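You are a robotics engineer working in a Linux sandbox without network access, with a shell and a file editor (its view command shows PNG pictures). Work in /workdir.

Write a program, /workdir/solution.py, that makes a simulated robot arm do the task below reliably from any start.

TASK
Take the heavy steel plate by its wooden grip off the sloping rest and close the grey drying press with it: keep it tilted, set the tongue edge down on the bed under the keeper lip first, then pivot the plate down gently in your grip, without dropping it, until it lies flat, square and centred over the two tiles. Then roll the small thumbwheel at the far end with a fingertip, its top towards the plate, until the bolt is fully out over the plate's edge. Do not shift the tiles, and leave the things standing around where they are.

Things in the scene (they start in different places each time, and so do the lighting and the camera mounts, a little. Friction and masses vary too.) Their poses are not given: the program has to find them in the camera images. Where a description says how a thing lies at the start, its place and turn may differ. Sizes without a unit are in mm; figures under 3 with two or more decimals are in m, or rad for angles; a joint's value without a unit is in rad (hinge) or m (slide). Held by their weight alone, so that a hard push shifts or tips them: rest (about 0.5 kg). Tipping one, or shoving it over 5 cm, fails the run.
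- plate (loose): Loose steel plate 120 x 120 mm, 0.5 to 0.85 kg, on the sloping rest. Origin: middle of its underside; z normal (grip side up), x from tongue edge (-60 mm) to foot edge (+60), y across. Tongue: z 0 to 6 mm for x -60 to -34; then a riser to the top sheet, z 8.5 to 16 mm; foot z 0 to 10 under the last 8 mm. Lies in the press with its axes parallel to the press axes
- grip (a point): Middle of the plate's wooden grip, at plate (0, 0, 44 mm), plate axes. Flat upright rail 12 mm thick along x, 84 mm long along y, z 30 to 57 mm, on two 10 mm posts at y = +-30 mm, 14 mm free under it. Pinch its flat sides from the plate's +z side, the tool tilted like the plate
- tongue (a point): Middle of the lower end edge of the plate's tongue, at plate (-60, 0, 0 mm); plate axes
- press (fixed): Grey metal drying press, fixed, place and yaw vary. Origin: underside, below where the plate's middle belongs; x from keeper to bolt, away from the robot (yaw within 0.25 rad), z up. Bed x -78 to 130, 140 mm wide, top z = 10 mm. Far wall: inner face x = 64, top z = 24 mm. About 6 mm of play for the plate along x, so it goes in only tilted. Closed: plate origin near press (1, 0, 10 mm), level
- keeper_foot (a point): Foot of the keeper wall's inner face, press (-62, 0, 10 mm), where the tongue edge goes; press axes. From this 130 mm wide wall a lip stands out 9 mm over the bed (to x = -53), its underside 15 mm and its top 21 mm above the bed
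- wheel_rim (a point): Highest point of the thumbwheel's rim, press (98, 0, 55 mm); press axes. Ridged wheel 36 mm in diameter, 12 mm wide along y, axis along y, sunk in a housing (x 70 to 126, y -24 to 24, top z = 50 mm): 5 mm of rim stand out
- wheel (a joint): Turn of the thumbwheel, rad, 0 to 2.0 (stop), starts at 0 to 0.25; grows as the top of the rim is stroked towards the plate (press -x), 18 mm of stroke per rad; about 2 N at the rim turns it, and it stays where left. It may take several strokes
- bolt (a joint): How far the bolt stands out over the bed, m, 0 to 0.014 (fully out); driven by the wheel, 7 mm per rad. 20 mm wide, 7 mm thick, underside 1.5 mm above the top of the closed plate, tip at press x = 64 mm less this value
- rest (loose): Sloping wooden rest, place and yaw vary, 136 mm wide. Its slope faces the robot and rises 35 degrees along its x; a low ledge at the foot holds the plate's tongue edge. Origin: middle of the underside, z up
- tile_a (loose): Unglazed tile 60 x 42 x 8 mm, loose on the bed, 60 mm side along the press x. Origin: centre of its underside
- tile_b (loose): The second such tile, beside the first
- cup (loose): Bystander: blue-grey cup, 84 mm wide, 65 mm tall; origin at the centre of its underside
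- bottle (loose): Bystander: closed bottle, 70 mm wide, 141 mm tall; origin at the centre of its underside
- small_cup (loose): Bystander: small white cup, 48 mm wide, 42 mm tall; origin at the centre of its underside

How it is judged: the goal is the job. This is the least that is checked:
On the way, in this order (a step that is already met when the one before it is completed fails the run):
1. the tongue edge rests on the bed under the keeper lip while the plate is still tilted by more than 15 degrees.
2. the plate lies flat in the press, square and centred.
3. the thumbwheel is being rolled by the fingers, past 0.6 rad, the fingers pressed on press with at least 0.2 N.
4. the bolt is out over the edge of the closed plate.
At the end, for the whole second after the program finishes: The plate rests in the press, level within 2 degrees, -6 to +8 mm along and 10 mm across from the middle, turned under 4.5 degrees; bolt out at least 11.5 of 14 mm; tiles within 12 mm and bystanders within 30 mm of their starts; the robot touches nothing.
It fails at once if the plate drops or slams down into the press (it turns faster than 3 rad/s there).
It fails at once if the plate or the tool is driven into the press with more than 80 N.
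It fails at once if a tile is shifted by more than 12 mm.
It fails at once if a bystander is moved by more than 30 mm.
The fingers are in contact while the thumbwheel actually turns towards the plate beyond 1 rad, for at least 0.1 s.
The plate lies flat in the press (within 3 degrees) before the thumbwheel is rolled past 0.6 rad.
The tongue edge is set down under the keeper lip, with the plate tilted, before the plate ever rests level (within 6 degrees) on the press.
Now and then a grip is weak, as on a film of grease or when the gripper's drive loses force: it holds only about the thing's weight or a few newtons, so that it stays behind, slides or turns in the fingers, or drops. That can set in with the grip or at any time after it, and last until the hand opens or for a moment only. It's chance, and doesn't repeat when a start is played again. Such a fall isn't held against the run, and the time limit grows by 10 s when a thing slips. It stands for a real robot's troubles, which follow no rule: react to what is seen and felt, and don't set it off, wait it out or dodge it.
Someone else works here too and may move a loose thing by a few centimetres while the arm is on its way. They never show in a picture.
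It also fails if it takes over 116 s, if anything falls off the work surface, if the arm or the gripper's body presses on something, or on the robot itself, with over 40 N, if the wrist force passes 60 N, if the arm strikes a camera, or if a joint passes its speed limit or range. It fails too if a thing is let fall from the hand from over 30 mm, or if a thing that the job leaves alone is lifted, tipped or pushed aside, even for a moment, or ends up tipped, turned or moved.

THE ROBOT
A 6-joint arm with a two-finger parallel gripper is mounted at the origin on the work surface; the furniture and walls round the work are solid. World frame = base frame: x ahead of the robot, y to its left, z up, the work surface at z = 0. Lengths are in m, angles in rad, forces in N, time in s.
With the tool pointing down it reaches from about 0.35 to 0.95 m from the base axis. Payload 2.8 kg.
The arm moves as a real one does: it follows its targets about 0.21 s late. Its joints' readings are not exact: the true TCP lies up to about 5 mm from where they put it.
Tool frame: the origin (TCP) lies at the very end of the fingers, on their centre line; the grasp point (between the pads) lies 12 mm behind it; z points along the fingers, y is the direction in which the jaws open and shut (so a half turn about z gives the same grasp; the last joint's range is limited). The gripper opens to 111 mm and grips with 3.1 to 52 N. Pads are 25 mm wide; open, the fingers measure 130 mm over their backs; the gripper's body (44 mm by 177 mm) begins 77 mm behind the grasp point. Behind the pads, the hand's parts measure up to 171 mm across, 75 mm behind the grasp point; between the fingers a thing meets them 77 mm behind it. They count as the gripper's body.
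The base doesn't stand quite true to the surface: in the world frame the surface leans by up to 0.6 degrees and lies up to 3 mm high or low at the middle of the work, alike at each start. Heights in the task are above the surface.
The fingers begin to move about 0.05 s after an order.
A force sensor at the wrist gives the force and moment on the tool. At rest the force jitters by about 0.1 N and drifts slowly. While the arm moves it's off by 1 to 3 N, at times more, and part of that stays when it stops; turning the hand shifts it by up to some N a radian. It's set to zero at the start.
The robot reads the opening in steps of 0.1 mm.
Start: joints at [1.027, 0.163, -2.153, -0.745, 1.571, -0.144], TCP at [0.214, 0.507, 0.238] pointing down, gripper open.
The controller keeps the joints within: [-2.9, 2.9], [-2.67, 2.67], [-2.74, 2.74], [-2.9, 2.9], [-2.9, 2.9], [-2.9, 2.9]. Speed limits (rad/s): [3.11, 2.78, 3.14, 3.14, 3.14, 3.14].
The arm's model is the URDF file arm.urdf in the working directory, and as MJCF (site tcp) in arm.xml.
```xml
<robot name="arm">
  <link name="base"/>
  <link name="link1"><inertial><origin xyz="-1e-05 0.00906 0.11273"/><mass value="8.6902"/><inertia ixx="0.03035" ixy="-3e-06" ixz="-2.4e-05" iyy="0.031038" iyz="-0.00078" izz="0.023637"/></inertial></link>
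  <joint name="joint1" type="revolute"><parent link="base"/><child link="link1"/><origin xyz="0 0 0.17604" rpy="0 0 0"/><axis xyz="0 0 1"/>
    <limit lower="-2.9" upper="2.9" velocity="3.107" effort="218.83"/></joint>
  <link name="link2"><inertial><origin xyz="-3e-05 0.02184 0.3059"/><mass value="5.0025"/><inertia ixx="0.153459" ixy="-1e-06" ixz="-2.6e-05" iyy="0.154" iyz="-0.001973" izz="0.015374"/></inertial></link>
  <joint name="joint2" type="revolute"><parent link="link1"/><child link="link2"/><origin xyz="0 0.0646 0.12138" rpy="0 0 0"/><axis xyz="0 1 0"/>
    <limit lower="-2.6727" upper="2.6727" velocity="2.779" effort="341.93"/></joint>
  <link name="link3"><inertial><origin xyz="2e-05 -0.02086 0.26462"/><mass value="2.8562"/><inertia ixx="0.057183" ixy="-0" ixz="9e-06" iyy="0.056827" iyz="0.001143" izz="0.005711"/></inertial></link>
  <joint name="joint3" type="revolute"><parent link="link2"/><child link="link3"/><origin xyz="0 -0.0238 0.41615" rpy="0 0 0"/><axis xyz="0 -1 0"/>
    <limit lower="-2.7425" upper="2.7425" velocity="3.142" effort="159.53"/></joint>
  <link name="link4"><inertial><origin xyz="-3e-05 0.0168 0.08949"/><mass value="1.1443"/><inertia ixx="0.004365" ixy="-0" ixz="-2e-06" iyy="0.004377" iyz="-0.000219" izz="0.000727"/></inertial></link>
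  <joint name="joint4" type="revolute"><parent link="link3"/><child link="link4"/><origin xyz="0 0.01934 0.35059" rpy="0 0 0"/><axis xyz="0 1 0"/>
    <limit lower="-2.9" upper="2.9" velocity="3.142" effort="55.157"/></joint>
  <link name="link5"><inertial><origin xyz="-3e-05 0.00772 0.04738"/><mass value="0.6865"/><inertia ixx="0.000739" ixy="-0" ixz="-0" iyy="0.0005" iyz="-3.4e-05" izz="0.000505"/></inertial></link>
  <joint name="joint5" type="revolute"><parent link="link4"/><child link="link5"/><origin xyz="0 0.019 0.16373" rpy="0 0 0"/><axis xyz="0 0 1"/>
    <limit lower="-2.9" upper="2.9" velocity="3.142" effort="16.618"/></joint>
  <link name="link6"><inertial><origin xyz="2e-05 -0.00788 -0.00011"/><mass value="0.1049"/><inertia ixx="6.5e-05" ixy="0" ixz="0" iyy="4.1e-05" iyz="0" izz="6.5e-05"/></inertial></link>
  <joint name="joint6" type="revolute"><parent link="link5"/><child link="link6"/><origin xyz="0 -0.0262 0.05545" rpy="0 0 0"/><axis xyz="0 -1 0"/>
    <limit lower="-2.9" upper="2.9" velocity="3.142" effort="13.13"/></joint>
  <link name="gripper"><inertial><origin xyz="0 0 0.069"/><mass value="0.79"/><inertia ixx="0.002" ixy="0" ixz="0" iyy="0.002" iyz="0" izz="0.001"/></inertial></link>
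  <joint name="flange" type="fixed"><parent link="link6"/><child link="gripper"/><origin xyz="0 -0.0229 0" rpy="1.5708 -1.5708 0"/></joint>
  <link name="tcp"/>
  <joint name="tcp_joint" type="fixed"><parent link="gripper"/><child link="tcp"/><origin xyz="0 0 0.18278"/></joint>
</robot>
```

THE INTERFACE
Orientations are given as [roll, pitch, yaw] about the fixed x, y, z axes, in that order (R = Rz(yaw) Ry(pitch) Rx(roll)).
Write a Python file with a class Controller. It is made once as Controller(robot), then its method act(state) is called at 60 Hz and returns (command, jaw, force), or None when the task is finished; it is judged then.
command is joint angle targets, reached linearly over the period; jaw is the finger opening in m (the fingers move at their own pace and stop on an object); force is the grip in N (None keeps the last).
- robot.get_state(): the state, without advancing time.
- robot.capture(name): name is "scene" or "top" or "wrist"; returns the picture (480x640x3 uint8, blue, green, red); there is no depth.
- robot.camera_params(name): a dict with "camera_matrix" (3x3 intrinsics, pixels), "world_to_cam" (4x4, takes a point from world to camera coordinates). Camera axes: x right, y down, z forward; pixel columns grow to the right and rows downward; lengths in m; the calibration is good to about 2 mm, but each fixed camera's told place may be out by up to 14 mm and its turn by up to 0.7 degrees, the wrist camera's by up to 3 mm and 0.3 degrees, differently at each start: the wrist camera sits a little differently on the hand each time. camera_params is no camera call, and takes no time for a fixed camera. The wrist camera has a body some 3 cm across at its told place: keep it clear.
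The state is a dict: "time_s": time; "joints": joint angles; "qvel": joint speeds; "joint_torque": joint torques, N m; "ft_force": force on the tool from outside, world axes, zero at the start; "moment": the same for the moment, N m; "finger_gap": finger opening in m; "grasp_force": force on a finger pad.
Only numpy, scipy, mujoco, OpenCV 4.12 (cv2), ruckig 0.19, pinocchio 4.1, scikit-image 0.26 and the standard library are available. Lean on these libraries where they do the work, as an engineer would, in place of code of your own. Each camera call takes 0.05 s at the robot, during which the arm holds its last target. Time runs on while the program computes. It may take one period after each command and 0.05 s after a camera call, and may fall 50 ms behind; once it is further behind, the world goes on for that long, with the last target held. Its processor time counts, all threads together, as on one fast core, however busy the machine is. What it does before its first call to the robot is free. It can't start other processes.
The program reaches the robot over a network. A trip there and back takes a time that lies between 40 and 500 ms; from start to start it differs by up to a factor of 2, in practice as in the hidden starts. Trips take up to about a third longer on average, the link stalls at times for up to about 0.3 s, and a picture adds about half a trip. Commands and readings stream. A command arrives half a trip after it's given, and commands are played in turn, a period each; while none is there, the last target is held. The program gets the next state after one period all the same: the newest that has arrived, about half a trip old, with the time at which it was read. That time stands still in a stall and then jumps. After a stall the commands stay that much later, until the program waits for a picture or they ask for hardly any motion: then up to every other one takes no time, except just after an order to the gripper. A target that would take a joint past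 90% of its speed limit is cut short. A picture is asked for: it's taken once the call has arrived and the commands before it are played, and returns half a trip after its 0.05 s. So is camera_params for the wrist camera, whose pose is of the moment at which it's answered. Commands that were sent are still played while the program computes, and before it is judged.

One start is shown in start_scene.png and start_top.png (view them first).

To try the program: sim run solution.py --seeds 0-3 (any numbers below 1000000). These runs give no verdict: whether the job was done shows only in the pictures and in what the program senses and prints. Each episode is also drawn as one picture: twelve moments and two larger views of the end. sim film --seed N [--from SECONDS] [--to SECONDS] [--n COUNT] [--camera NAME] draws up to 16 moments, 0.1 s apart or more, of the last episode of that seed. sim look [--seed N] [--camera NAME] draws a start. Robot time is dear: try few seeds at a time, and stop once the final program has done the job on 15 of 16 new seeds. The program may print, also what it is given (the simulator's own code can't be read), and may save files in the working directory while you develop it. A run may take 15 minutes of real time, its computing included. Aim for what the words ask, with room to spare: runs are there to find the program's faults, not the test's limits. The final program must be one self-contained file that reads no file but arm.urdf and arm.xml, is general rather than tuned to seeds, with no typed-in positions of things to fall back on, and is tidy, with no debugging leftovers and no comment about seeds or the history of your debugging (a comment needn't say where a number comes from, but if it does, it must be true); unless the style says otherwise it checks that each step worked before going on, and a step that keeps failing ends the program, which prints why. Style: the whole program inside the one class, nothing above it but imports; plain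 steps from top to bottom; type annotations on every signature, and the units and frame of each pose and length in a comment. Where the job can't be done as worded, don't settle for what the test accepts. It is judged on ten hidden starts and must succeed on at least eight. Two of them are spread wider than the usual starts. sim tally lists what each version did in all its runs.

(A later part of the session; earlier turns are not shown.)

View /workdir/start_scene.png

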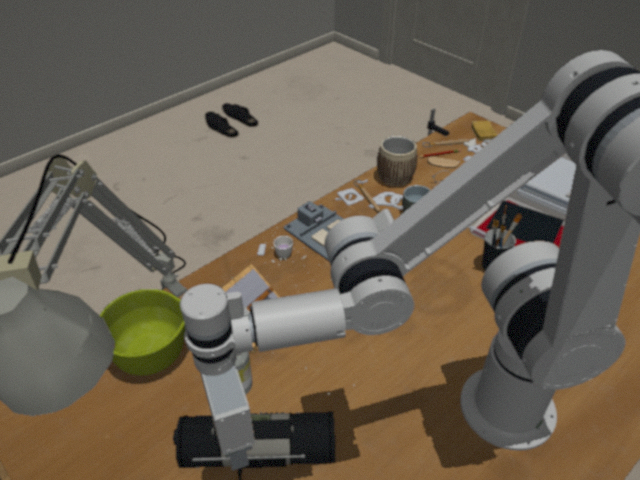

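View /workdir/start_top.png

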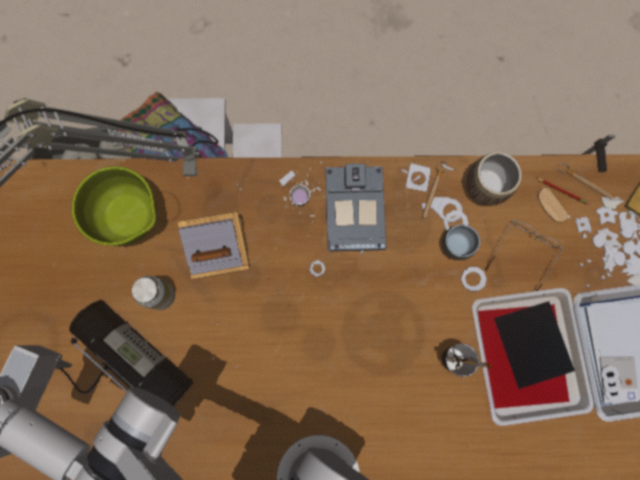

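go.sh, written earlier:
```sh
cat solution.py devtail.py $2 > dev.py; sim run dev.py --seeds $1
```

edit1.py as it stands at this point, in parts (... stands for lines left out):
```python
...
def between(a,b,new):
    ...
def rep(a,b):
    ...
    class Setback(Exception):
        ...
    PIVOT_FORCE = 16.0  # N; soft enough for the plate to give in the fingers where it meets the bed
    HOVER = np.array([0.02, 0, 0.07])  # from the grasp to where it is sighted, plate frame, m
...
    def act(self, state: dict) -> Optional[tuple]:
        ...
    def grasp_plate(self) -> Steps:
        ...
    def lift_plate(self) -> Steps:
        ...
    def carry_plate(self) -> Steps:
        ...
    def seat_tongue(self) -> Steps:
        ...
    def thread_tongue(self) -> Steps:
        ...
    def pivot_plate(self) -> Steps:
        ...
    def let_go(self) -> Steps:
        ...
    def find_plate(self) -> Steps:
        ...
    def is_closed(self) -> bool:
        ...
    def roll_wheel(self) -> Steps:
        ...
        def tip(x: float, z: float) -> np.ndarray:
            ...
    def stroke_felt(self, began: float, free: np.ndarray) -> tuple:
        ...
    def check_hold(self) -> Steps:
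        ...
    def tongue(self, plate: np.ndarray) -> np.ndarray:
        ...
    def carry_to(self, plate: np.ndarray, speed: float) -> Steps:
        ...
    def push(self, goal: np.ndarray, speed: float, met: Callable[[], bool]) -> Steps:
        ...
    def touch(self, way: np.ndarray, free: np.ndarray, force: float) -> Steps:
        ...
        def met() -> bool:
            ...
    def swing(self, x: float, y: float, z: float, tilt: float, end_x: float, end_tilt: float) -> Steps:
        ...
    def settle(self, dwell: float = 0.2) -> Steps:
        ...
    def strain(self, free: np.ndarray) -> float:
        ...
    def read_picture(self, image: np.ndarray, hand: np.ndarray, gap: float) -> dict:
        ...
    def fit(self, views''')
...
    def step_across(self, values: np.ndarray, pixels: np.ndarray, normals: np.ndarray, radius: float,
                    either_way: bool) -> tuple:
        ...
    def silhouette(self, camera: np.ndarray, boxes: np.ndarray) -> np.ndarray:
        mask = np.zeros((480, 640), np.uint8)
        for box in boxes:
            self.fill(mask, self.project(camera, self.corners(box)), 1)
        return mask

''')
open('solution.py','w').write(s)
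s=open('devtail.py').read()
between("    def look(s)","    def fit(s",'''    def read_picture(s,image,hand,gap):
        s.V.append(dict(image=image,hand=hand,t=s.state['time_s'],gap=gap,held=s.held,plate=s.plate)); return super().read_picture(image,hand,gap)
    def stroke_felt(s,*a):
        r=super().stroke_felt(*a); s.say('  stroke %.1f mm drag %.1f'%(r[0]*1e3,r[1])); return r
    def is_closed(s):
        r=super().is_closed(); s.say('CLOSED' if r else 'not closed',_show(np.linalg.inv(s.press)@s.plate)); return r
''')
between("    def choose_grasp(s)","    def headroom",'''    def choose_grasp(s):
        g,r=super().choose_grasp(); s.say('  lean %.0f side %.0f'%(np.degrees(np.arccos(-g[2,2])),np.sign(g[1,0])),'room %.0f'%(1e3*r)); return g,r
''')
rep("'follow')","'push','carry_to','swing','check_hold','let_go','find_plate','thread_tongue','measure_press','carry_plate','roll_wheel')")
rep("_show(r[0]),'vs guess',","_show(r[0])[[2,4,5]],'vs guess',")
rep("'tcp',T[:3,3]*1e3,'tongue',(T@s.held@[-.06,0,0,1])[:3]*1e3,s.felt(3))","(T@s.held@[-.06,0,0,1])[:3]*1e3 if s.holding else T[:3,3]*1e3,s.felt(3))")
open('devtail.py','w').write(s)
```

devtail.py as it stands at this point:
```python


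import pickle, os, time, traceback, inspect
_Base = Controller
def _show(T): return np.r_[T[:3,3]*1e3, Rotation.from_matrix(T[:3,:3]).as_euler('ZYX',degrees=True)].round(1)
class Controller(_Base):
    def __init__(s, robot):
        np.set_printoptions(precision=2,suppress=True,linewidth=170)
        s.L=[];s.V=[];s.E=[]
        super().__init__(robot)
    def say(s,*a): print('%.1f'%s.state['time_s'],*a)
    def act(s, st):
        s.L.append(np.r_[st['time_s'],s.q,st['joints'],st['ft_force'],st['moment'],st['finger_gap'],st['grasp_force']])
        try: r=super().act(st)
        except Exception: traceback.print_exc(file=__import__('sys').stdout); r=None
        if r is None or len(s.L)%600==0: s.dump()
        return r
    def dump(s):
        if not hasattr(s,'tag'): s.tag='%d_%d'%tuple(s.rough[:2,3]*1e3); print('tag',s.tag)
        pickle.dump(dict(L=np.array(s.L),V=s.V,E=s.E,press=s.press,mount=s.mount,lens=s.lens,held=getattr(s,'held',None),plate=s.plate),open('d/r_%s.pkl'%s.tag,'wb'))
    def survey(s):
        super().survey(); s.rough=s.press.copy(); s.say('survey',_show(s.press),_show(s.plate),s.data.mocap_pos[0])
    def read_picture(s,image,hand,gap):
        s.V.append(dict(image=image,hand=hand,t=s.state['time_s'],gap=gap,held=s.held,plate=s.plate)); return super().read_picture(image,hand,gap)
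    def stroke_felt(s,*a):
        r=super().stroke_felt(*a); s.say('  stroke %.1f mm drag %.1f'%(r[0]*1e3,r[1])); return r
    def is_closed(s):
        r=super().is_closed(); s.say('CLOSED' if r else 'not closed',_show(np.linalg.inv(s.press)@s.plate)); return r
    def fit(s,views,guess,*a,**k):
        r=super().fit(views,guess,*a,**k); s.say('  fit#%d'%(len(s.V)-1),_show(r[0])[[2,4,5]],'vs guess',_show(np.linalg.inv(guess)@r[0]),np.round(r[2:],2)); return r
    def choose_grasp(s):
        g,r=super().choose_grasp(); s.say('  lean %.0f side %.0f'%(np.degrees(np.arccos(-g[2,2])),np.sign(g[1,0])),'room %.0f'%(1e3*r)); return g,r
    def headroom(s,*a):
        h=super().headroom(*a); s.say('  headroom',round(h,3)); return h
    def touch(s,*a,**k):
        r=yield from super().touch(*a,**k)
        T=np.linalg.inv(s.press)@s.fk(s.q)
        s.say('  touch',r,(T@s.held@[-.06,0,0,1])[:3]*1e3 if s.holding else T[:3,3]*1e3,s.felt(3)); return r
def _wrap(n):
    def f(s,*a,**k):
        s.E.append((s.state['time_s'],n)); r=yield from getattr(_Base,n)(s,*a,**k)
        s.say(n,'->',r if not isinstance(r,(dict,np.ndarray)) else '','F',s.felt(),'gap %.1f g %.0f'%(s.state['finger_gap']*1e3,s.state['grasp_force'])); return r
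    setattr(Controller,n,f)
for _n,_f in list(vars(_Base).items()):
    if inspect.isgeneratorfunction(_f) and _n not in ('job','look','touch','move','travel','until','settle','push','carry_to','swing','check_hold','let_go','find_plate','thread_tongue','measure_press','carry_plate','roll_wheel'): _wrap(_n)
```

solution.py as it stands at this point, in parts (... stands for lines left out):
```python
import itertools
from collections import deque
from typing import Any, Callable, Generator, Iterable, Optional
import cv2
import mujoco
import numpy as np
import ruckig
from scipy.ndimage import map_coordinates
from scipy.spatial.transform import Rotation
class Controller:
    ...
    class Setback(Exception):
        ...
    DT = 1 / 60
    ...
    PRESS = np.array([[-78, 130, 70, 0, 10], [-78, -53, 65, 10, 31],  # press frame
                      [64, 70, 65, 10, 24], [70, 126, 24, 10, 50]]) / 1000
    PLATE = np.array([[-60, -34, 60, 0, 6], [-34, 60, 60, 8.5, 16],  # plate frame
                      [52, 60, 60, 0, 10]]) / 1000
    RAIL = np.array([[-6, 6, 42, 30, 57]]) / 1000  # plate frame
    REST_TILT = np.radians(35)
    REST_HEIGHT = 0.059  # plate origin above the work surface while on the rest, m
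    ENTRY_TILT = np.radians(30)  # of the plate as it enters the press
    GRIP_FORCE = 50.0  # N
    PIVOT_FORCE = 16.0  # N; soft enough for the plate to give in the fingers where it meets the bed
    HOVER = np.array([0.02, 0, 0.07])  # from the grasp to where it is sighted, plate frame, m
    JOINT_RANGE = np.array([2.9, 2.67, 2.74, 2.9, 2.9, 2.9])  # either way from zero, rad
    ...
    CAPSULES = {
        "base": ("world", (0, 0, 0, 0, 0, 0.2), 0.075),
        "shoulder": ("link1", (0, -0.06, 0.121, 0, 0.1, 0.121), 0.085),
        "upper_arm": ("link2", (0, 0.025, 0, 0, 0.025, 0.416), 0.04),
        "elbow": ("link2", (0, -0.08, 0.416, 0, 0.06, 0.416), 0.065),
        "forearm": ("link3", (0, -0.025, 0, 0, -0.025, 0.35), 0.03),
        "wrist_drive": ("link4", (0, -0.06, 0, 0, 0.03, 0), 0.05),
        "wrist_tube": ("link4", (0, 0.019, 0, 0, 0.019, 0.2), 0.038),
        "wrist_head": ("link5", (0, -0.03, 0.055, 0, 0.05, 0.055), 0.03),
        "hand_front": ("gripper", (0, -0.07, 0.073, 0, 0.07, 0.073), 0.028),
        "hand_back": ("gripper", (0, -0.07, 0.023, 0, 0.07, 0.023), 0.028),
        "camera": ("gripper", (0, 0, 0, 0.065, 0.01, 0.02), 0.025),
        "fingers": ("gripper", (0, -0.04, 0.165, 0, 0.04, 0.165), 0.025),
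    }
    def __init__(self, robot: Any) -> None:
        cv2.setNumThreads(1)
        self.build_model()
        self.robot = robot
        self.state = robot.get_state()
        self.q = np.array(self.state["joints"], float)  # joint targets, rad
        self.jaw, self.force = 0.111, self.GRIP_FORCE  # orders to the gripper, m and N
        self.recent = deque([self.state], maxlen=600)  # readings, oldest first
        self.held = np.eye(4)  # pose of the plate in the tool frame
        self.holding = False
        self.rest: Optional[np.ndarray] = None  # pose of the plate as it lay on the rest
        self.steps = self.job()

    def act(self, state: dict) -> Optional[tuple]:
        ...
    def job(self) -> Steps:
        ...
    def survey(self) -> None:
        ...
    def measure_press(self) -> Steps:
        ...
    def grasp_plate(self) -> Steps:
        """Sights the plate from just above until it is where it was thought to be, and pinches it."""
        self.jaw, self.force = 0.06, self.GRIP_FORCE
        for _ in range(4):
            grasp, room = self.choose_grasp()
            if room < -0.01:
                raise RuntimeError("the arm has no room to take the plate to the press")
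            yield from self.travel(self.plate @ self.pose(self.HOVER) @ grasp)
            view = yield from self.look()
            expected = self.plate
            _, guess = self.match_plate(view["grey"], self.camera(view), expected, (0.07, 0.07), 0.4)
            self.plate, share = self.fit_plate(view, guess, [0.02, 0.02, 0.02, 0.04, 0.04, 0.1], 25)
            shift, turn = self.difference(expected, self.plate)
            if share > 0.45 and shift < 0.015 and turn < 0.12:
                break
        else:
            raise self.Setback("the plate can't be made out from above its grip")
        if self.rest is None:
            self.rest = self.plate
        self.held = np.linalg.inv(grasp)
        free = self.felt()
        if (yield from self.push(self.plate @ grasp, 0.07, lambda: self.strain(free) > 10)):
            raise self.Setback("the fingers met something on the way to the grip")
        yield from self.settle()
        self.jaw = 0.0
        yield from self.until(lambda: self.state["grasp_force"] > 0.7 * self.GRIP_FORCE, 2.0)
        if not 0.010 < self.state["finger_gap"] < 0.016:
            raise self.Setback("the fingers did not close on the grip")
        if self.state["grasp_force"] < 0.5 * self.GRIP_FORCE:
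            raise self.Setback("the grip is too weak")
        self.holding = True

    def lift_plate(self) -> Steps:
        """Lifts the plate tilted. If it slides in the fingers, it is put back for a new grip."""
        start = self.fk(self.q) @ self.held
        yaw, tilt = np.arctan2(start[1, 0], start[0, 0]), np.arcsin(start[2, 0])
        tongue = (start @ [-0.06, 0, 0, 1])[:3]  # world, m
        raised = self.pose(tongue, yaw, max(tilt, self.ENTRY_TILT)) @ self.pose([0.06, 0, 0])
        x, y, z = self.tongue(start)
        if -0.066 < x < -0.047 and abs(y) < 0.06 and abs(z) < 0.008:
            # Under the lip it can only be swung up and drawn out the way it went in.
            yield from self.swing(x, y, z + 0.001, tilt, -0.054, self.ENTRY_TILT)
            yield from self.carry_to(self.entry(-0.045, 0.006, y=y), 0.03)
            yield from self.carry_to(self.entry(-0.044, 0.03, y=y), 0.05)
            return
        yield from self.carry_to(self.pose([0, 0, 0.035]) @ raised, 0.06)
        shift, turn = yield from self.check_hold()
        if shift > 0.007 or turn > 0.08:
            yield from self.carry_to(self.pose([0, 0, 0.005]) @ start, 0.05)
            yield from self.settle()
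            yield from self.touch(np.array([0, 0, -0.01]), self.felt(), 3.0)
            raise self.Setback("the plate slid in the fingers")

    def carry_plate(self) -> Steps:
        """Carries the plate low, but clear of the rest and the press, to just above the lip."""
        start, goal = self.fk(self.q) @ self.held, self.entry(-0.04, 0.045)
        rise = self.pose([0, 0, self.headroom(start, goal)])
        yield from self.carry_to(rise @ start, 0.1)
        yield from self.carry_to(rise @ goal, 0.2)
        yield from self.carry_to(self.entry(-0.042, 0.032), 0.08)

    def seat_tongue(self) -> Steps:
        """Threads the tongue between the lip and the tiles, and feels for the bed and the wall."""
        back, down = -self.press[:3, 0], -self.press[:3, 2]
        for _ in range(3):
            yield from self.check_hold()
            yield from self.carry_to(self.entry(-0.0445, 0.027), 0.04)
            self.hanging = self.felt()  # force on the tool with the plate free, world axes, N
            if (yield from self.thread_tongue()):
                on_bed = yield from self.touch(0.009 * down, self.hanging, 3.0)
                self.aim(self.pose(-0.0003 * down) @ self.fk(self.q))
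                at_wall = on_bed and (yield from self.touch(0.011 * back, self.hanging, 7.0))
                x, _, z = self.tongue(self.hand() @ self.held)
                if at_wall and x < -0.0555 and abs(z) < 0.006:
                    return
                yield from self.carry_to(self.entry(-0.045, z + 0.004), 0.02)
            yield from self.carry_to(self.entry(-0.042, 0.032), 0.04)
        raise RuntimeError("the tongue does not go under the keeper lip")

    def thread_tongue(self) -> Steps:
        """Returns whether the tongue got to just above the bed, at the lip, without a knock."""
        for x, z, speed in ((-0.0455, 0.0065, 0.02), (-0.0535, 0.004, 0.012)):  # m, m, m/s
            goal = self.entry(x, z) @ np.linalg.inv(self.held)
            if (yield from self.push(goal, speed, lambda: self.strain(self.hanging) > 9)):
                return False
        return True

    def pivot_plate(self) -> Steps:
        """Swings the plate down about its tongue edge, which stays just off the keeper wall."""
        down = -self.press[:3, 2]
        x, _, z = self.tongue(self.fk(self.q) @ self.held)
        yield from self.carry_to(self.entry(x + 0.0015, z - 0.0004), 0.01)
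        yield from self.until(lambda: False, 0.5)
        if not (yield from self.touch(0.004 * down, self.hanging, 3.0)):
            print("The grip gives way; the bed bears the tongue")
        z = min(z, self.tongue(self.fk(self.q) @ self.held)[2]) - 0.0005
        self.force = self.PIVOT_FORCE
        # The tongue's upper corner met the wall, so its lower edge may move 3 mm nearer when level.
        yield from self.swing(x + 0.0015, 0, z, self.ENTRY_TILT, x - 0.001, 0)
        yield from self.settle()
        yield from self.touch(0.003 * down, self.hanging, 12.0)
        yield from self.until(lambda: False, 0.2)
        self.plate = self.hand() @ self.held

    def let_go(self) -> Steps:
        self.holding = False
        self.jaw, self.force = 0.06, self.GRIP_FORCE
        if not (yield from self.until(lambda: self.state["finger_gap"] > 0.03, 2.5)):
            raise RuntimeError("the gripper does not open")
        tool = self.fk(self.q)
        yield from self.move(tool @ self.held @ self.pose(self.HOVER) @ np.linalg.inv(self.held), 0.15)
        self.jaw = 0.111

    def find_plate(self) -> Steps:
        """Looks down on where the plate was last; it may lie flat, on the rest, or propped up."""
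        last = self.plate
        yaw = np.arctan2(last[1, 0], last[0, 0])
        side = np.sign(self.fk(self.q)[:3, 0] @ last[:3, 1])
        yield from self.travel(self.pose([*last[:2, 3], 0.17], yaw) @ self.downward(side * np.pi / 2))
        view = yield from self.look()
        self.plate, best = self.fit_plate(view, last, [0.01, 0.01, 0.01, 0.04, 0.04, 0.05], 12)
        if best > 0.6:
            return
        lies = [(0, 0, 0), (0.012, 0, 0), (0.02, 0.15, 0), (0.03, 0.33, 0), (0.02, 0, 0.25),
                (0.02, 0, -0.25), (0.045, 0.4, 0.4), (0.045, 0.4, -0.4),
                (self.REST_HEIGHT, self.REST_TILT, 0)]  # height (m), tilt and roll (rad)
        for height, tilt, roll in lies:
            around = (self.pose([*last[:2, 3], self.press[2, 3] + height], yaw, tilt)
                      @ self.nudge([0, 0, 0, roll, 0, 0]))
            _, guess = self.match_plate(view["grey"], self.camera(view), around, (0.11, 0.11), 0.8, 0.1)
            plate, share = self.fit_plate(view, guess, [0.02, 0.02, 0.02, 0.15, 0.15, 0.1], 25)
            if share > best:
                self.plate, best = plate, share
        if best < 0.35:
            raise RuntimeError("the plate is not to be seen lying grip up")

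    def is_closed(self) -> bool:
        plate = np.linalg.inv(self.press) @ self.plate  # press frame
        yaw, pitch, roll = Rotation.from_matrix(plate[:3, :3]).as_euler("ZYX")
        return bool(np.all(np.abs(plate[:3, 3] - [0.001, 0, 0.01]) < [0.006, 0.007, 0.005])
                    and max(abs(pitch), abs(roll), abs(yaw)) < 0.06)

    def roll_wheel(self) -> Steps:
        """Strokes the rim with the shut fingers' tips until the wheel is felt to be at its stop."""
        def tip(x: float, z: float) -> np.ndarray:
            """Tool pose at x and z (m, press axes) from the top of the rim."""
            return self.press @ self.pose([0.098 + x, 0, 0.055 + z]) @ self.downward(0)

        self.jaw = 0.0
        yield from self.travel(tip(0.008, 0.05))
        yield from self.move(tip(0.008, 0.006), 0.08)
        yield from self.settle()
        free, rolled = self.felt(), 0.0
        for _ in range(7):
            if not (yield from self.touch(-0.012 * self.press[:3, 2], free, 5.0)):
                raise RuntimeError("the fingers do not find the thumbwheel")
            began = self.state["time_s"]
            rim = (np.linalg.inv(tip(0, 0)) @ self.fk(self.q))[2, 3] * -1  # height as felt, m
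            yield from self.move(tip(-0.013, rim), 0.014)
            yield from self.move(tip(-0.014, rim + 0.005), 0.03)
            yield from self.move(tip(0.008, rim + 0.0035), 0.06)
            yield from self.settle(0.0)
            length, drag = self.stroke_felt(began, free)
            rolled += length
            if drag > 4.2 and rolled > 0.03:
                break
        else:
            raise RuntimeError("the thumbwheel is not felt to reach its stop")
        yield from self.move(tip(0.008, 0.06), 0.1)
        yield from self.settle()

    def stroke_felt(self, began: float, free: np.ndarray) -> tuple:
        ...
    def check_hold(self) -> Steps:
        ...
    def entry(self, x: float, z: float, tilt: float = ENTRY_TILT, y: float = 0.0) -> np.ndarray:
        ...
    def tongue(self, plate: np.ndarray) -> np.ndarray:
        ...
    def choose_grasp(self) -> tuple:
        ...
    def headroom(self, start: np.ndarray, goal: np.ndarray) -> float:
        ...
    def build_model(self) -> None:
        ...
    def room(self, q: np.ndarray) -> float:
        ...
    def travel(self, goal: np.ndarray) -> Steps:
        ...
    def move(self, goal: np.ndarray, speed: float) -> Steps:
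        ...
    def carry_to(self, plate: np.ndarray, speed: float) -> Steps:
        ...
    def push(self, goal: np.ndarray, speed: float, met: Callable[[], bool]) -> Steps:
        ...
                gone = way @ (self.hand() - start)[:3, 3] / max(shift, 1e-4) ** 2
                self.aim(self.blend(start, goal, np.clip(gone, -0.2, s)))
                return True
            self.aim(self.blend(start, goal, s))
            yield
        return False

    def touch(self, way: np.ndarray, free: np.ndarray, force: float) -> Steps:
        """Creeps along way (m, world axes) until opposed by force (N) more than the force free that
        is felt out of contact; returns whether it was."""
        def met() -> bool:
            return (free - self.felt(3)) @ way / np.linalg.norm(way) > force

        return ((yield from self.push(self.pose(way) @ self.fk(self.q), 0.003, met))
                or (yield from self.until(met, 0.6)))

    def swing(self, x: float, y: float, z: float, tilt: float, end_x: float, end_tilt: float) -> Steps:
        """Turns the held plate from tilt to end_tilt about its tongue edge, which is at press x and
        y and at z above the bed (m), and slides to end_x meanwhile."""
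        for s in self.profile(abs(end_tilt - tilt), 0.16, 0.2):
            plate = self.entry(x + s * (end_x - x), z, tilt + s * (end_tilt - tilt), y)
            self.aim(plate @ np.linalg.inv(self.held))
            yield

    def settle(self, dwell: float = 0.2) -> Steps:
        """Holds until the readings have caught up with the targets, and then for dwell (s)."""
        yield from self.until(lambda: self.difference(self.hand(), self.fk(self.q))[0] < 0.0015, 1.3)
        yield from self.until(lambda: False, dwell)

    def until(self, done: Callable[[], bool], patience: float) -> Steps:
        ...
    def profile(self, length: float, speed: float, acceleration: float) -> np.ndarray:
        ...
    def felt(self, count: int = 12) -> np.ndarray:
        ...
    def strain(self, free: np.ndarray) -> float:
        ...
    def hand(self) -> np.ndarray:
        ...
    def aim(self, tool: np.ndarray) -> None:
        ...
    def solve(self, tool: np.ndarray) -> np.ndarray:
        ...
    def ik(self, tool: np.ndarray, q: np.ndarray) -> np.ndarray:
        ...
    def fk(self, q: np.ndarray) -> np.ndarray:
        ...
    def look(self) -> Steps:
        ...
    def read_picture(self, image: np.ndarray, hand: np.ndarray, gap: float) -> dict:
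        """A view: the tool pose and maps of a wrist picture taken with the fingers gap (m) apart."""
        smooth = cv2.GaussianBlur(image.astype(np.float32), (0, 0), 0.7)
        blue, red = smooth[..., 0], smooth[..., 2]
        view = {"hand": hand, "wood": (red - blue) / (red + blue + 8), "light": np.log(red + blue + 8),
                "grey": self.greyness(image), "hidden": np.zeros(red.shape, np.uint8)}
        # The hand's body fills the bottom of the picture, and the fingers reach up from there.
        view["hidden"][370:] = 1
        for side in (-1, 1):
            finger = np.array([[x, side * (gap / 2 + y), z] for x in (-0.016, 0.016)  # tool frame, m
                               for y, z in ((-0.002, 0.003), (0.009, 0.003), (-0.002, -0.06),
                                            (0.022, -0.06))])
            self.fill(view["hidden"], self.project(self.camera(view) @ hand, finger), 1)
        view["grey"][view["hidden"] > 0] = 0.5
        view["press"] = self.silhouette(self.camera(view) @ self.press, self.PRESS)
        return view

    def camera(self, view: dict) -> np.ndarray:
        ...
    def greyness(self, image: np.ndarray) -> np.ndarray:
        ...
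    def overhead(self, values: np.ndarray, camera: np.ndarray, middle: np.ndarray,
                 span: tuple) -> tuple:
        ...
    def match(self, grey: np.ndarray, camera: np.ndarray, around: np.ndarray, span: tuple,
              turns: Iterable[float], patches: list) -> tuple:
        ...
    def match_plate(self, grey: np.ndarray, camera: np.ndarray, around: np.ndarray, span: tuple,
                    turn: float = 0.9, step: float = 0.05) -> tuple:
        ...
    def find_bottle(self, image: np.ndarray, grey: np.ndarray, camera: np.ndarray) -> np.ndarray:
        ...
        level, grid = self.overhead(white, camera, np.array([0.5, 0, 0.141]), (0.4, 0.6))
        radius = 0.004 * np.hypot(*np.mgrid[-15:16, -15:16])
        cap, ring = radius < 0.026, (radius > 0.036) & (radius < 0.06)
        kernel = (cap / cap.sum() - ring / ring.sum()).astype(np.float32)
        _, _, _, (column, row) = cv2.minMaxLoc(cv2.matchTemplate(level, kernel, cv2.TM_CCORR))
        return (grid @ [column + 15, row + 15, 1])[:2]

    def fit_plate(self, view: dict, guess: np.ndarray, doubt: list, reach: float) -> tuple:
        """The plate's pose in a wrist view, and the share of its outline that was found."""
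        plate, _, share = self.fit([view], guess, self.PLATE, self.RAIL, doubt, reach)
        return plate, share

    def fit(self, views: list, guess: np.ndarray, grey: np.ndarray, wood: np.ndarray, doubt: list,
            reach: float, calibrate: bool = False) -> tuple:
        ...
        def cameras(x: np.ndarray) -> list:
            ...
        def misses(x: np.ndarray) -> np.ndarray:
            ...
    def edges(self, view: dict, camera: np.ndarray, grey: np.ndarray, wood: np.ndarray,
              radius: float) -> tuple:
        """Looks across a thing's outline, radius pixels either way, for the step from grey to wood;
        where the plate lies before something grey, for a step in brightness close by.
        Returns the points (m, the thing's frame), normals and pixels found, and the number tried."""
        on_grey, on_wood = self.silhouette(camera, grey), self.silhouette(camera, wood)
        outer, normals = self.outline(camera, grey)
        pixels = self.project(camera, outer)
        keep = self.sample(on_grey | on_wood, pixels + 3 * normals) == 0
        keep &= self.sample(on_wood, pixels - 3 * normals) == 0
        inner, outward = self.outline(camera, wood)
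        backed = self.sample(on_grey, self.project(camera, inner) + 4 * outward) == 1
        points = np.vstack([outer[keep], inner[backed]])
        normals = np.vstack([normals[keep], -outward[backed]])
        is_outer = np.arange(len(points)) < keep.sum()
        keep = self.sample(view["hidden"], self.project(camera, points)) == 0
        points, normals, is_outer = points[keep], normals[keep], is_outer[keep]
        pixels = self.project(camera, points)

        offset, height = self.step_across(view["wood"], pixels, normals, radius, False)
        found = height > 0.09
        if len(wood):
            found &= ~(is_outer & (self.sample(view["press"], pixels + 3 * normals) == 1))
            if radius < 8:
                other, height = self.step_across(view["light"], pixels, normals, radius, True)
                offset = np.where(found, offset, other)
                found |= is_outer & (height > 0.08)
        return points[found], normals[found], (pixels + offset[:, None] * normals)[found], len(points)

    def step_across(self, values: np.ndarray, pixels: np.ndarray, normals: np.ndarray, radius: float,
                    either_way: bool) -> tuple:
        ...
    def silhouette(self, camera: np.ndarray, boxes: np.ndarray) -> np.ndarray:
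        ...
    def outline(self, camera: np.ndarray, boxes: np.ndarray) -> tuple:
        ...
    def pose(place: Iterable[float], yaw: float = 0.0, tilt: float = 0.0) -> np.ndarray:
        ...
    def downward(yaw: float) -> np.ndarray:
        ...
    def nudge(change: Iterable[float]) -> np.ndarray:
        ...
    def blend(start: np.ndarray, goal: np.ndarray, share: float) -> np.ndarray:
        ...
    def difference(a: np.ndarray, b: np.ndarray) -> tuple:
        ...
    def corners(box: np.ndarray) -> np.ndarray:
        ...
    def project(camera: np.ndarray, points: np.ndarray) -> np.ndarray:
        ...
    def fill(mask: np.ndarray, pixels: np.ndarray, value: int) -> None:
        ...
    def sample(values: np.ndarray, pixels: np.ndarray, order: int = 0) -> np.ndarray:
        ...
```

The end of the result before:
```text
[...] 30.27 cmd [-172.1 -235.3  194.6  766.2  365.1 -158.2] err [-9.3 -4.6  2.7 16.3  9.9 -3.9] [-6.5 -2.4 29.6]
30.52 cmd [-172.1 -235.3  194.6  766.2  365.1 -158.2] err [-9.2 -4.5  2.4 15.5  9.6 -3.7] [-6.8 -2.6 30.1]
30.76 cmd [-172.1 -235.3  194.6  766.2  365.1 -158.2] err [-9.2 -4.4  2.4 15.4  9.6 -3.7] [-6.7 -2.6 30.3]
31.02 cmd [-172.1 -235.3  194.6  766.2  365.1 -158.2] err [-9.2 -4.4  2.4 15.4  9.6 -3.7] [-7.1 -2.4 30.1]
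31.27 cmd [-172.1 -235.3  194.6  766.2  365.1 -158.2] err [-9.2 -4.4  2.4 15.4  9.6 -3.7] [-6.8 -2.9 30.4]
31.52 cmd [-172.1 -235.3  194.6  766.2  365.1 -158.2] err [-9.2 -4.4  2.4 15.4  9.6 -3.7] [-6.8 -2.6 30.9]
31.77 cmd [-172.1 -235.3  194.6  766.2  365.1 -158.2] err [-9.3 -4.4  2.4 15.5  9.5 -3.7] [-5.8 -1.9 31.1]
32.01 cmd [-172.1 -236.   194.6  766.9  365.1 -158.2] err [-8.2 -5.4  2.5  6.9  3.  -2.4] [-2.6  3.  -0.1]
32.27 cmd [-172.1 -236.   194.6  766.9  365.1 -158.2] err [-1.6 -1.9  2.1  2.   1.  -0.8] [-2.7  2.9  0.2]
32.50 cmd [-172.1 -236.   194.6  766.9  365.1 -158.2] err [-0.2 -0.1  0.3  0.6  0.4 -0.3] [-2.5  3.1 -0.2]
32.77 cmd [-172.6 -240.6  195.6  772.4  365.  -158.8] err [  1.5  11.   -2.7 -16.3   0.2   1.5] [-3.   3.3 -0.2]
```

```bash
cd /workdir; cat > ed.py <<'E'
class Ed:
    def __init__(s,f): s.f=f;s.s=open(f).read()
    def between(s,a,b,new):
        i=s.s.index(a);j=s.s.index(b,i);s.s=s.s[:i]+new+s.s[j:]
    def rep(s,a,b):
        assert s.s.count(a)==1,(a,s.s.count(a));s.s=s.s.replace(a,b)
    def save(s): open(s.f,'w').write(s.s)
E
cat > edit2.py <<'E'
from ed import Ed
e=Ed('solution.py')
e.between("    def seat_tongue(","    def let_go(",'''    def seat_tongue(self) -> Steps:
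        """Threads the tongue between the lip and the tiles, and sets it down by the keeper wall."""
        for _ in range(3):
            self.force = self.GRIP_FORCE
            yield from self.check_hold()
            self.hanging = self.felt()  # force on the tool with the plate free, world axes, N
            if (yield from self.thread_tongue()) and (yield from self.land_tongue()):
                return
            z = self.tongue(self.hand() @ self.held)[2]
            yield from self.carry_to(self.entry(-0.045, z + 0.005), 0.02)
            yield from self.carry_to(self.entry(-0.042, 0.032), 0.04)
        raise RuntimeError("the tongue does not go under the keeper lip")

    def thread_tongue(self) -> Steps:
        """Returns whether the tongue got to just above the bed, at the lip, without a knock."""
        for x, z, speed in ((-0.0455, 0.007, 0.025), (-0.054, 0.0035, 0.012)):  # m, m, m/s
            goal = self.entry(x, z) @ np.linalg.inv(self.held)
            if (yield from self.push(goal, speed, lambda: self.strain(self.hanging) > 9)):
                return False
        return True

    def land_tongue(self) -> Steps:
        """Sinks the tongue under the lip until the bed is felt; returns whether it was.

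        In contact the joints lag badly once they reverse, so the plate already turns slowly the
        way it is going to pivot."""
        self.force = self.PIVOT_FORCE
        for t in np.arange(0, 4.5, self.DT):
            x, tilt = max(-0.054 - 0.003 * t, -0.058), self.ENTRY_TILT - 0.035 * t
            self.aim(self.entry(x, 0.0035 - 0.0022 * t, tilt) @ np.linalg.inv(self.held))
            yield
            if (self.felt(3) - self.hanging)[2] > 2.5:
                read_x, _, z = self.tongue(self.hand() @ self.held)
                self.aim(self.entry(x, z - 0.0003, tilt) @ np.linalg.inv(self.held))
                return read_x < -0.052 and z < 0.005
        return False

    def pivot_plate(self) -> Steps:
        """Swings the plate down about its tongue edge until the bed bears it."""
        yield from self.until(lambda: False, 0.4)
        yield from self.swing(-0.0602, 0.0, 0.006)
        yield from self.settle()
        yield from self.touch(-0.003 * self.press[:3, 2], self.hanging, 12.0, 0.002)
        self.plate = self.hand() @ self.held

''')
e.between("    def swing(","    def settle(",'''    def swing(self, end_x: float, end_y: float, end_tilt: float) -> Steps:
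        """Turns the held plate to end_tilt about its tongue edge, which keeps its height and slides
        to press end_x and end_y (m). The readings steer out what the joints' friction adds."""
        start = np.linalg.inv(self.press) @ self.fk(self.q) @ self.held  # plate, press frame
        tongue, tilt = self.tongue(self.press @ start), np.arcsin(start[2, 0])
        yaw = np.arctan2(start[1, 0], start[0, 0])
        skew = np.linalg.inv(self.entry(tongue[0], tongue[2], tilt, tongue[1])) @ self.press @ start
        trim = np.zeros(2)  # press x and y, m
        for s in self.profile(abs(end_tilt - tilt), 0.15, 0.15):
            wanted = tongue[:2] + s * ([end_x, end_y] - tongue[:2])
            miss = wanted - self.tongue(self.hand() @ self.held)[:2]
            trim = np.clip(trim + 0.6 * miss * self.DT, [-0.002, -0.005], [0.002, 0.005])
            x, y = wanted + trim
            plate = self.entry(x, tongue[2], tilt + s * (end_tilt - tilt), y)
            self.aim(plate @ self.blend(skew, np.eye(4), s) @ np.linalg.inv(self.held))
            yield

'''.replace("        yaw = np.arctan2(start[1, 0], start[0, 0])\n",""))
e.rep('''            yield from self.swing(x, y, z + 0.001, tilt, -0.054, self.ENTRY_TILT)
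''','''            yield from self.carry_to(self.pose([0, 0, 0.002]) @ start, 0.02)
            yield from self.swing(-0.053, y, self.ENTRY_TILT)
''')
e.rep("free: np.ndarray, force: float) -> Steps:","free: np.ndarray, force: float, speed: float = 0.003) -> Steps:")
e.rep("self.fk(self.q), 0.003, met))","self.fk(self.q), speed, met))")
e.rep('''        view["press"] = self.silhouette(self.camera(view) @ self.press, self.PRESS)
''','''        view["press"] = self.silhouette(self.camera(view) @ self.press, self.PRESS)
        view["lip"] = self.silhouette(self.camera(view) @ self.press, self.PRESS[1:2])
''')
e.rep('''        keep = self.sample(view["hidden"], self.project(camera, points)) == 0
''','''        hidden = view["hidden"] | view["lip"] if len(wood) else view["hidden"]
        keep = self.sample(hidden, self.project(camera, points)) == 0
''')
e.save()
E
python edit2.py; cat > off.py <<'E'
import pickle,sys,numpy as np,cv2,itertools
from solution import Controller as Cn, Rotation
np.set_printoptions(precision=1,suppress=True,linewidth=190)
def show(T): return np.r_[T[:3,3]*1e3,Rotation.from_matrix(T[:3,:3]).as_euler('ZYX',degrees=True)]
def load(tag):
    c=Cn.__new__(Cn);c.build_model();D=pickle.load(open(f'd/r_{tag}.pkl','rb'));c.press,c.mount,c.lens=D['press'],D['mount'],D['lens'];return c,D
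def draw(c,v,im,T):
    P=c.camera(v)@T;im=cv2.resize(im,None,fx=2,fy=2,interpolation=cv2.INTER_CUBIC)
    for b in np.r_[c.PLATE[:2],c.RAIL]:
        u=c.project(P,c.corners(b))*2+.5
        for i,j in itertools.combinations(range(8),2):
            if i^j in(1,2,4) and (i|j)&1: cv2.line(im,(u[i]*16).astype(int),(u[j]*16).astype(int),(0,255,0),1,cv2.LINE_AA,4)
    for u in c.edges(v,P,c.PLATE,c.RAIL,3)[2]: cv2.circle(im,(u*2+1).astype(int),1,(0,0,255),-1)
    return im
if __name__=='__main__':
  out=[]
  for tag,i in (('554_-180',5),('554_-180',6),('554_-180',9),('446_288',5),('518_211',5)):
    c,D=load(tag);V=D['V'][i];v=c.read_picture(V['image'],V['hand'],V['gap'])
    g=V['plate'] if i!=6 and tag!='518_211' else c.press@c.pose([0,-.002,.011])
    T,s=c.fit_plate(v,g,[0.01,0.01,0.01,0.04,0.04,0.05],12);print(tag,i,show(np.linalg.inv(c.press)@g),show(np.linalg.inv(c.press)@T),s)
    out.append(draw(c,v,V['image'],T)[200:760,350:950])
  cv2.imwrite('m.png',np.vstack([np.hstack(out[:3]),np.hstack(out[3:]+out[:1])]))
E
python off.py
```

View /workdir/m.png

```text
554_-180 5 [-1.3 -4.  11.  -0.3 -0.4  0.1] [-0.6 -4.1 13.8 -0.3  0.2  0.6] 0.7970297029702971
554_-180 6 [-0. -2. 11.  0.  0.  0.] [-0.8 -2.7  7.7 -0.7 -1.  -0.4] 0.6956521739130435
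554_-180 9 [ 0.  -4.3  8.2 -0.3 -0.8  0.1] [ 2.7 -5.  10.7 -0.4 -2.2 -0.6] 0.8529411764705882
446_288 5 [-1.3  2.6 10.9  0.4 -0.8 -0.1] [ 0.3  4.7 11.7 -0.1 -1.9 -0.4] 0.8916256157635468
518_211 5 [ 0. -2. 11.  0.  0.  0.] [ 1.1  3.7 11.3 -0.  -1.2  0. ] 0.8652482269503546
```

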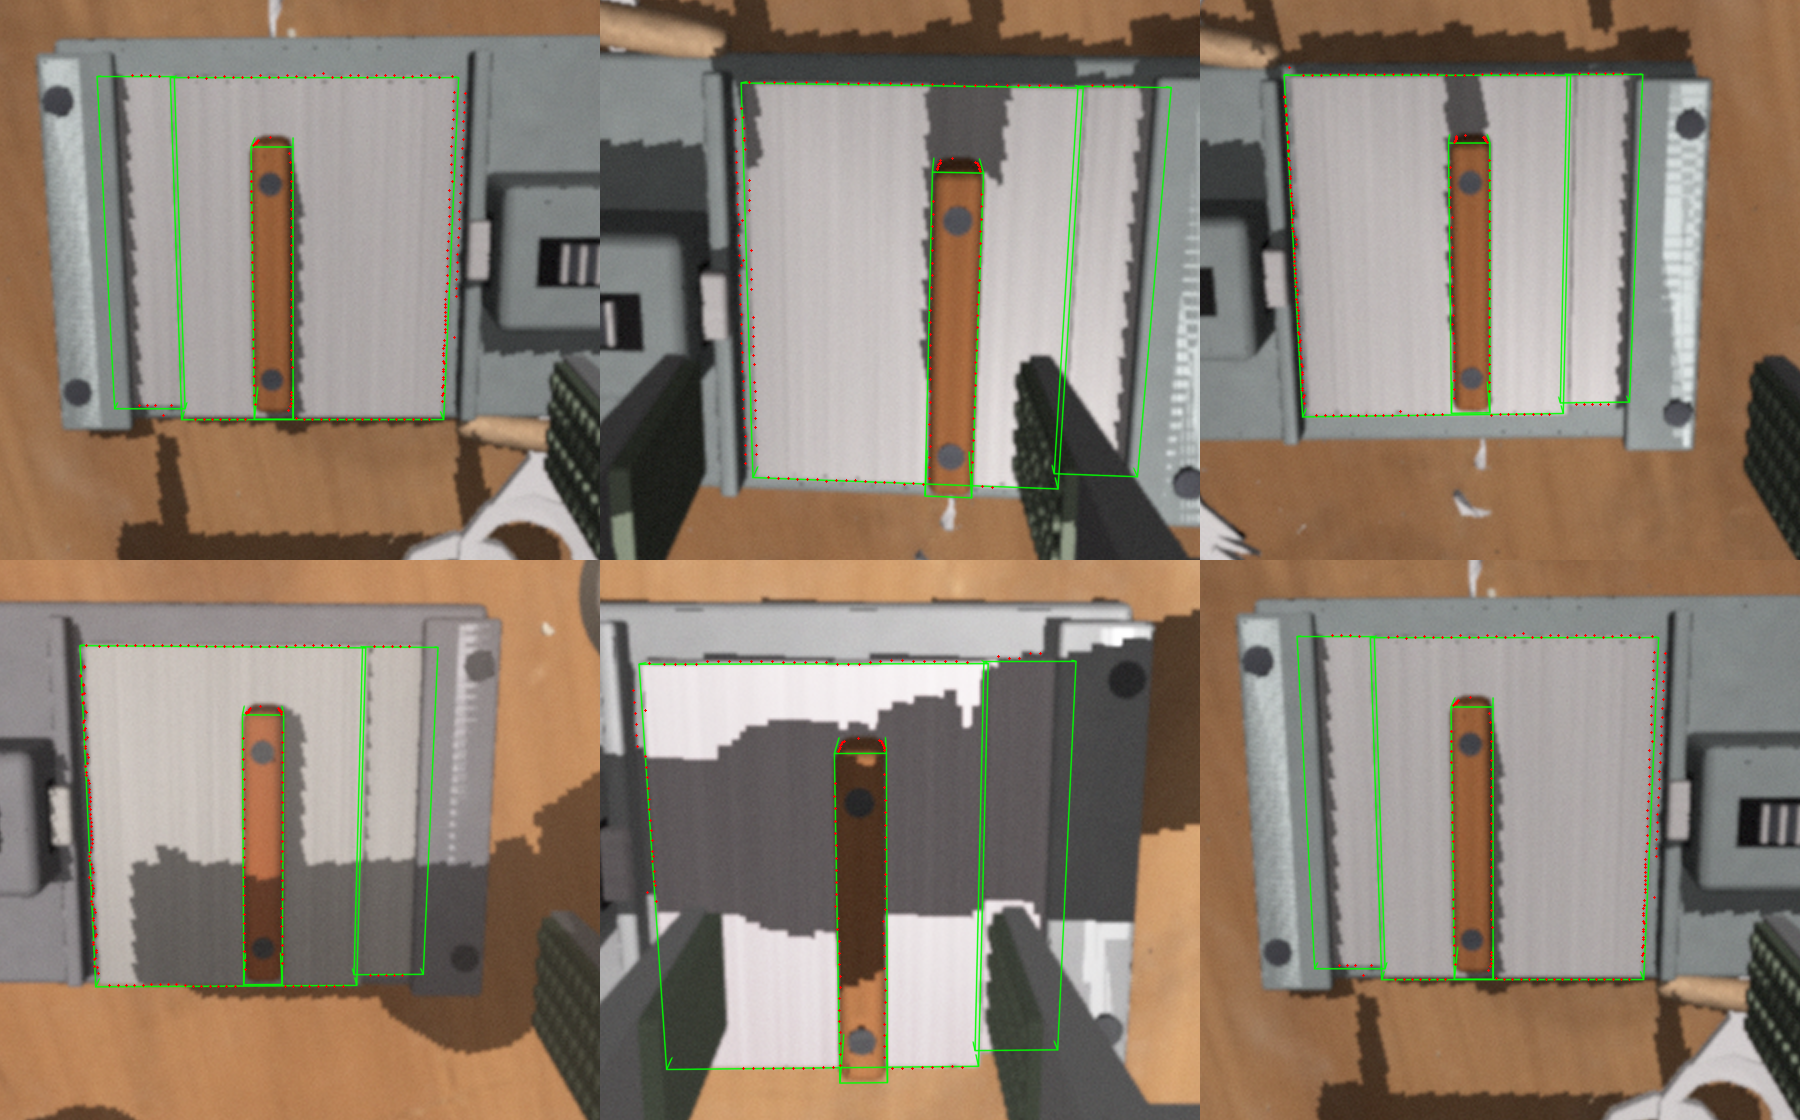

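```bash
cd /workdir; cat > edit3.py <<'E'
from ed import Ed
e=Ed('solution.py')
e.between("    def find_plate(","    def roll_wheel(",'''    def find_plate(self) -> Steps:
        """Looks down from two places on where the plate was last. It may lie there still, or have
        fallen: flat, onto the rest, or propped up on something."""
        last = self.plate
        yaw = np.arctan2(last[1, 0], last[0, 0])
        side = np.sign(self.fk(self.q)[:3, 0] @ last[:3, 1])
        self.sightings = []
        for x in (-0.025, 0.045):
            above = self.pose([x, -0.015 * side, 0]) @ self.downward(side * np.pi / 2)
            yield from self.travel(self.pose([*last[:2, 3], 0.18], yaw) @ above)
            self.sightings.append((yield from self.look()))
        self.plate, best = self.fit_plate(self.sightings, last, [0.01] * 3 + [0.04] * 3, 12)
        if best > 0.65:
            return
        view = self.sightings[0]
        lies = [(0, 0, 0), (0.012, 0, 0), (0.02, 0.15, 0), (0.03, 0.33, 0), (0.02, 0, 0.25),
                (0.02, 0, -0.25), (0.045, 0.4, 0.4), (0.045, 0.4, -0.4),
                (self.REST_HEIGHT, self.REST_TILT, 0)]  # height (m), tilt and roll (rad)
        for height, tilt, roll in lies:
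            around = (self.pose([*last[:2, 3], self.press[2, 3] + height], yaw, tilt)
                      @ self.nudge([0, 0, 0, roll, 0, 0]))
            _, guess = self.match_plate(view["grey"], self.camera(view), around, (0.11, 0.11), 0.8, 0.1)
            plate, share = self.fit_plate(self.sightings, guess, [0.02] * 3 + [0.15] * 3, 25)
            if share > best:
                self.plate, best = plate, share
        if best < 0.35:
            raise RuntimeError("the plate is not to be seen lying grip up")

    def is_closed(self) -> bool:
        """Judged mostly by the grip, which shows best: a plate propped on a wall holds it 7 mm high."""
        plate = np.linalg.inv(self.press) @ self.plate  # press frame
        grip_top = (plate @ [0, 0, 0.057, 1])[:3] - [0.001, 0, 0.067]  # off its place, m
        turns = Rotation.from_matrix(plate[:3, :3]).as_euler("ZYX")
        return bool(np.all(np.abs(grip_top) < [0.006, 0.008, 0.004])
                    and np.all(np.abs(turns) < [0.06, 0.09, 0.06]))

''')
e.between("    def fit_plate(","    def fit(",'''    def fit_plate(self, views: list, guess: np.ndarray, doubt: list, reach: float) -> tuple:
        """The plate's pose in wrist views, and the share of its outline that was found."""
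        plate, _, share = self.fit(views, guess, self.PLATE, self.RAIL, doubt, reach)
        return plate, share

''')
e.s=e.s.replace("self.fit_plate(view, ","self.fit_plate([view], ")
e.rep('''        if self.rest is None:
''','''        if self.sightings and shift < 0.008:
            self.plate, _ = self.fit_plate(self.sightings + [view], expected, [0.01] * 3 + [0.04] * 3, 6)
        if self.rest is None:
''')
e.rep('''        self.steps = self.job()''','''        self.sightings: list = []  # views of the plate since it was last let go
        self.steps = self.job()''')
e.save()
e=Ed('devtail.py')
e.rep("    def is_closed(s):\n        r=super().is_closed(); s.say('CLOSED' if r else 'not closed',_show(np.linalg.inv(s.press)@s.plate))","    def is_closed(s):\n        r=super().is_closed(); T=np.linalg.inv(s.press)@s.plate; s.say('CLOSED' if r else 'not closed',_show(T),'grip',(T@[0,0,.057,1])[:3]*1e3)")
e.rep("s.state['grasp_force'])); return r","s.state['grasp_force']),'tongue',s.tongue(s.hand()@s.held)*1e3,'tilt %.1f'%np.degrees(np.arcsin((np.linalg.inv(s.press)@s.hand()@s.held)[2,0]))); return r")
e.rep("'roll_wheel')","'roll_wheel','seat_tongue','lift_plate')")
e.save()
E
python edit3.py; sh go.sh 18,22,44 || true
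```

```text
seed 18: ran (58.14 s)
  peaks (forces smoothed over 0.04 s; joint_speed as a share of its limit): {'wrist_N': 28.91, 'joint_speed': 0.69}
  printed:
    0.0 survey [494.  240.    0.  -11.5   0.    0. ] [466.  -88.   59.  -11.5 -35.    0. ] [0.46 0.38 0.07]
    0.0   lean 38 side -1 room 1
    3.6   fit#0 [ 3.2 -0.   0.2] vs guess [  5.5 -12.7   3.2  -0.8  -0.    0.2] [0.95]
    6.8   fit#1 [ 4.  -0.1  0.5] vs guess [-1.7  4.4  0.8 -0.1 -0.1  0.3] [0.93]
    6.8   lean 38 side -1 room 6
    9.7   fit#2 [ 62.4 -35.3  -0.4] vs guess [ 0.2  3.1  4.  -0.1 -0.3 -0.5] [0.84]
    12.8 grasp_plate -> None F [ 2.04 -1.33  1.06] gap 11.8 g 50 tongue [ -11.23 -328.49   16.87] tilt 35.2
    tag 494_240
    14.9   fit#3 [ 97.5 -35.3   0.7] vs guess [-0.3  0.4  0.5 -0.  -0.   0.7] [1.]
    14.9   headroom 0.0
    18.9   fit#4 [ 76.4 -30.2   0.6] vs guess [ 0.2 -0.2 -0.5  0.  -0.  -0.1] [0.96]
    22.6 land_tongue -> True F [ 1.99 -1.2  -3.28] gap 11.9 g 16 tongue [-58.31   0.26  -0.04] tilt 28.1
    28.5   touch True [-60.85  -0.24  10.03] [-1.   -1.7   7.89]
    28.5 pivot_plate -> None F [-0.91 -1.76  6.95] gap 11.9 g 16 tongue [-60.76  -0.17  -0.02] tilt 0.4
    34.2   fit#6 [13.2 -1.2 -0.5] vs guess [ 1.9 -0.1 -1.2 -0.1 -0.7 -1. ] [0.78]
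    34.2 CLOSED [ 1.1 -0.3  9.2 -0.1 -1.1 -1. ] grip [ 0.09  0.73 66.17]
    40.3   touch True [105.99  -0.    54.81] [ 0.55 -1.12  5.3 ]
    43.7   stroke 19.0 mm drag 3.5
    45.6   touch True [105.99  -0.    54.9 ] [-0.17 -2.02  5.2 ]
    49.0   stroke 15.1 mm drag 2.6
    51.1   touch True [105.99  -0.    54.9 ] [-0.36 -1.3   5.27]
    54.5   stroke 14.4 mm drag 6.2
    Closed and bolted at 56.3 s
seed 22: ran (12.17 s, 0.05 s of it while the program computed)
  peaks (forces smoothed over 0.04 s; joint_speed as a share of its limit): {'wrist_N': 1.2, 'joint_speed': 0.7}
  printed:
    0.0 survey [ 558.  -200.     0.     2.9    0.     0. ] [450.  252.   59.   -2.9 -35.    0. ] [0.3  0.26 0.07]
    0.0   lean 45 side -1 room 3
    4.3   fit#0 [ 1.4 -0.1  0.1] vs guess [ 7.3  3.3  1.4  0.7 -0.1  0.1] [0.88]
    7.6   fit#1 [ 1.  -0.1  0.1] vs guess [-1.7  5.5 -0.4 -0.2  0.  -0. ] [0.86]
    7.6   lean 45 side -1 room 3
    10.6   fit#2 [ 63.5 -34.4   2. ] vs guess [ 0.8  6.8  4.9 -2.7  0.6  0.1] [0.42]
    10.6   lean 10 side -1 room -30
    Stopped at 9.8 s: the arm has no room to take the plate to the press
    tag 558_-200
seed 44: ran (8.33 s)
  peaks (forces smoothed over 0.04 s; joint_speed as a share of its limit): {'wrist_N': 1.13, 'joint_speed': 0.69}
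  printed:
    0.0 survey [570.  148.    0.  -11.5   0.    0. ] [462.  -84.   59.   25.8 -35.    0. ] [0.47 0.4  0.07]
    0.0   lean 0 side -1 room -1000
    3.6   fit#0 [ 3.7 -0.   0.2] vs guess [-7.7 -6.   3.7  0.2 -0.   0.2] [0.95]
    6.8   fit#1 [ 4.4 -0.1  0.3] vs guess [-0.4  3.1  0.7 -0.2 -0.1  0.2] [0.94]
    6.8   lean 0 side -1 room -1000
    Stopped at 6.1 s: the arm has no room to take the plate to the press
    tag 570_148
seed 18 drawn, picture: /workdir/pics/film_11_18.png
seed 22 drawn, picture: /workdir/pics/film_11_22.png
seed 44 drawn, picture: /workdir/pics/film_11_44.png
3 run
```

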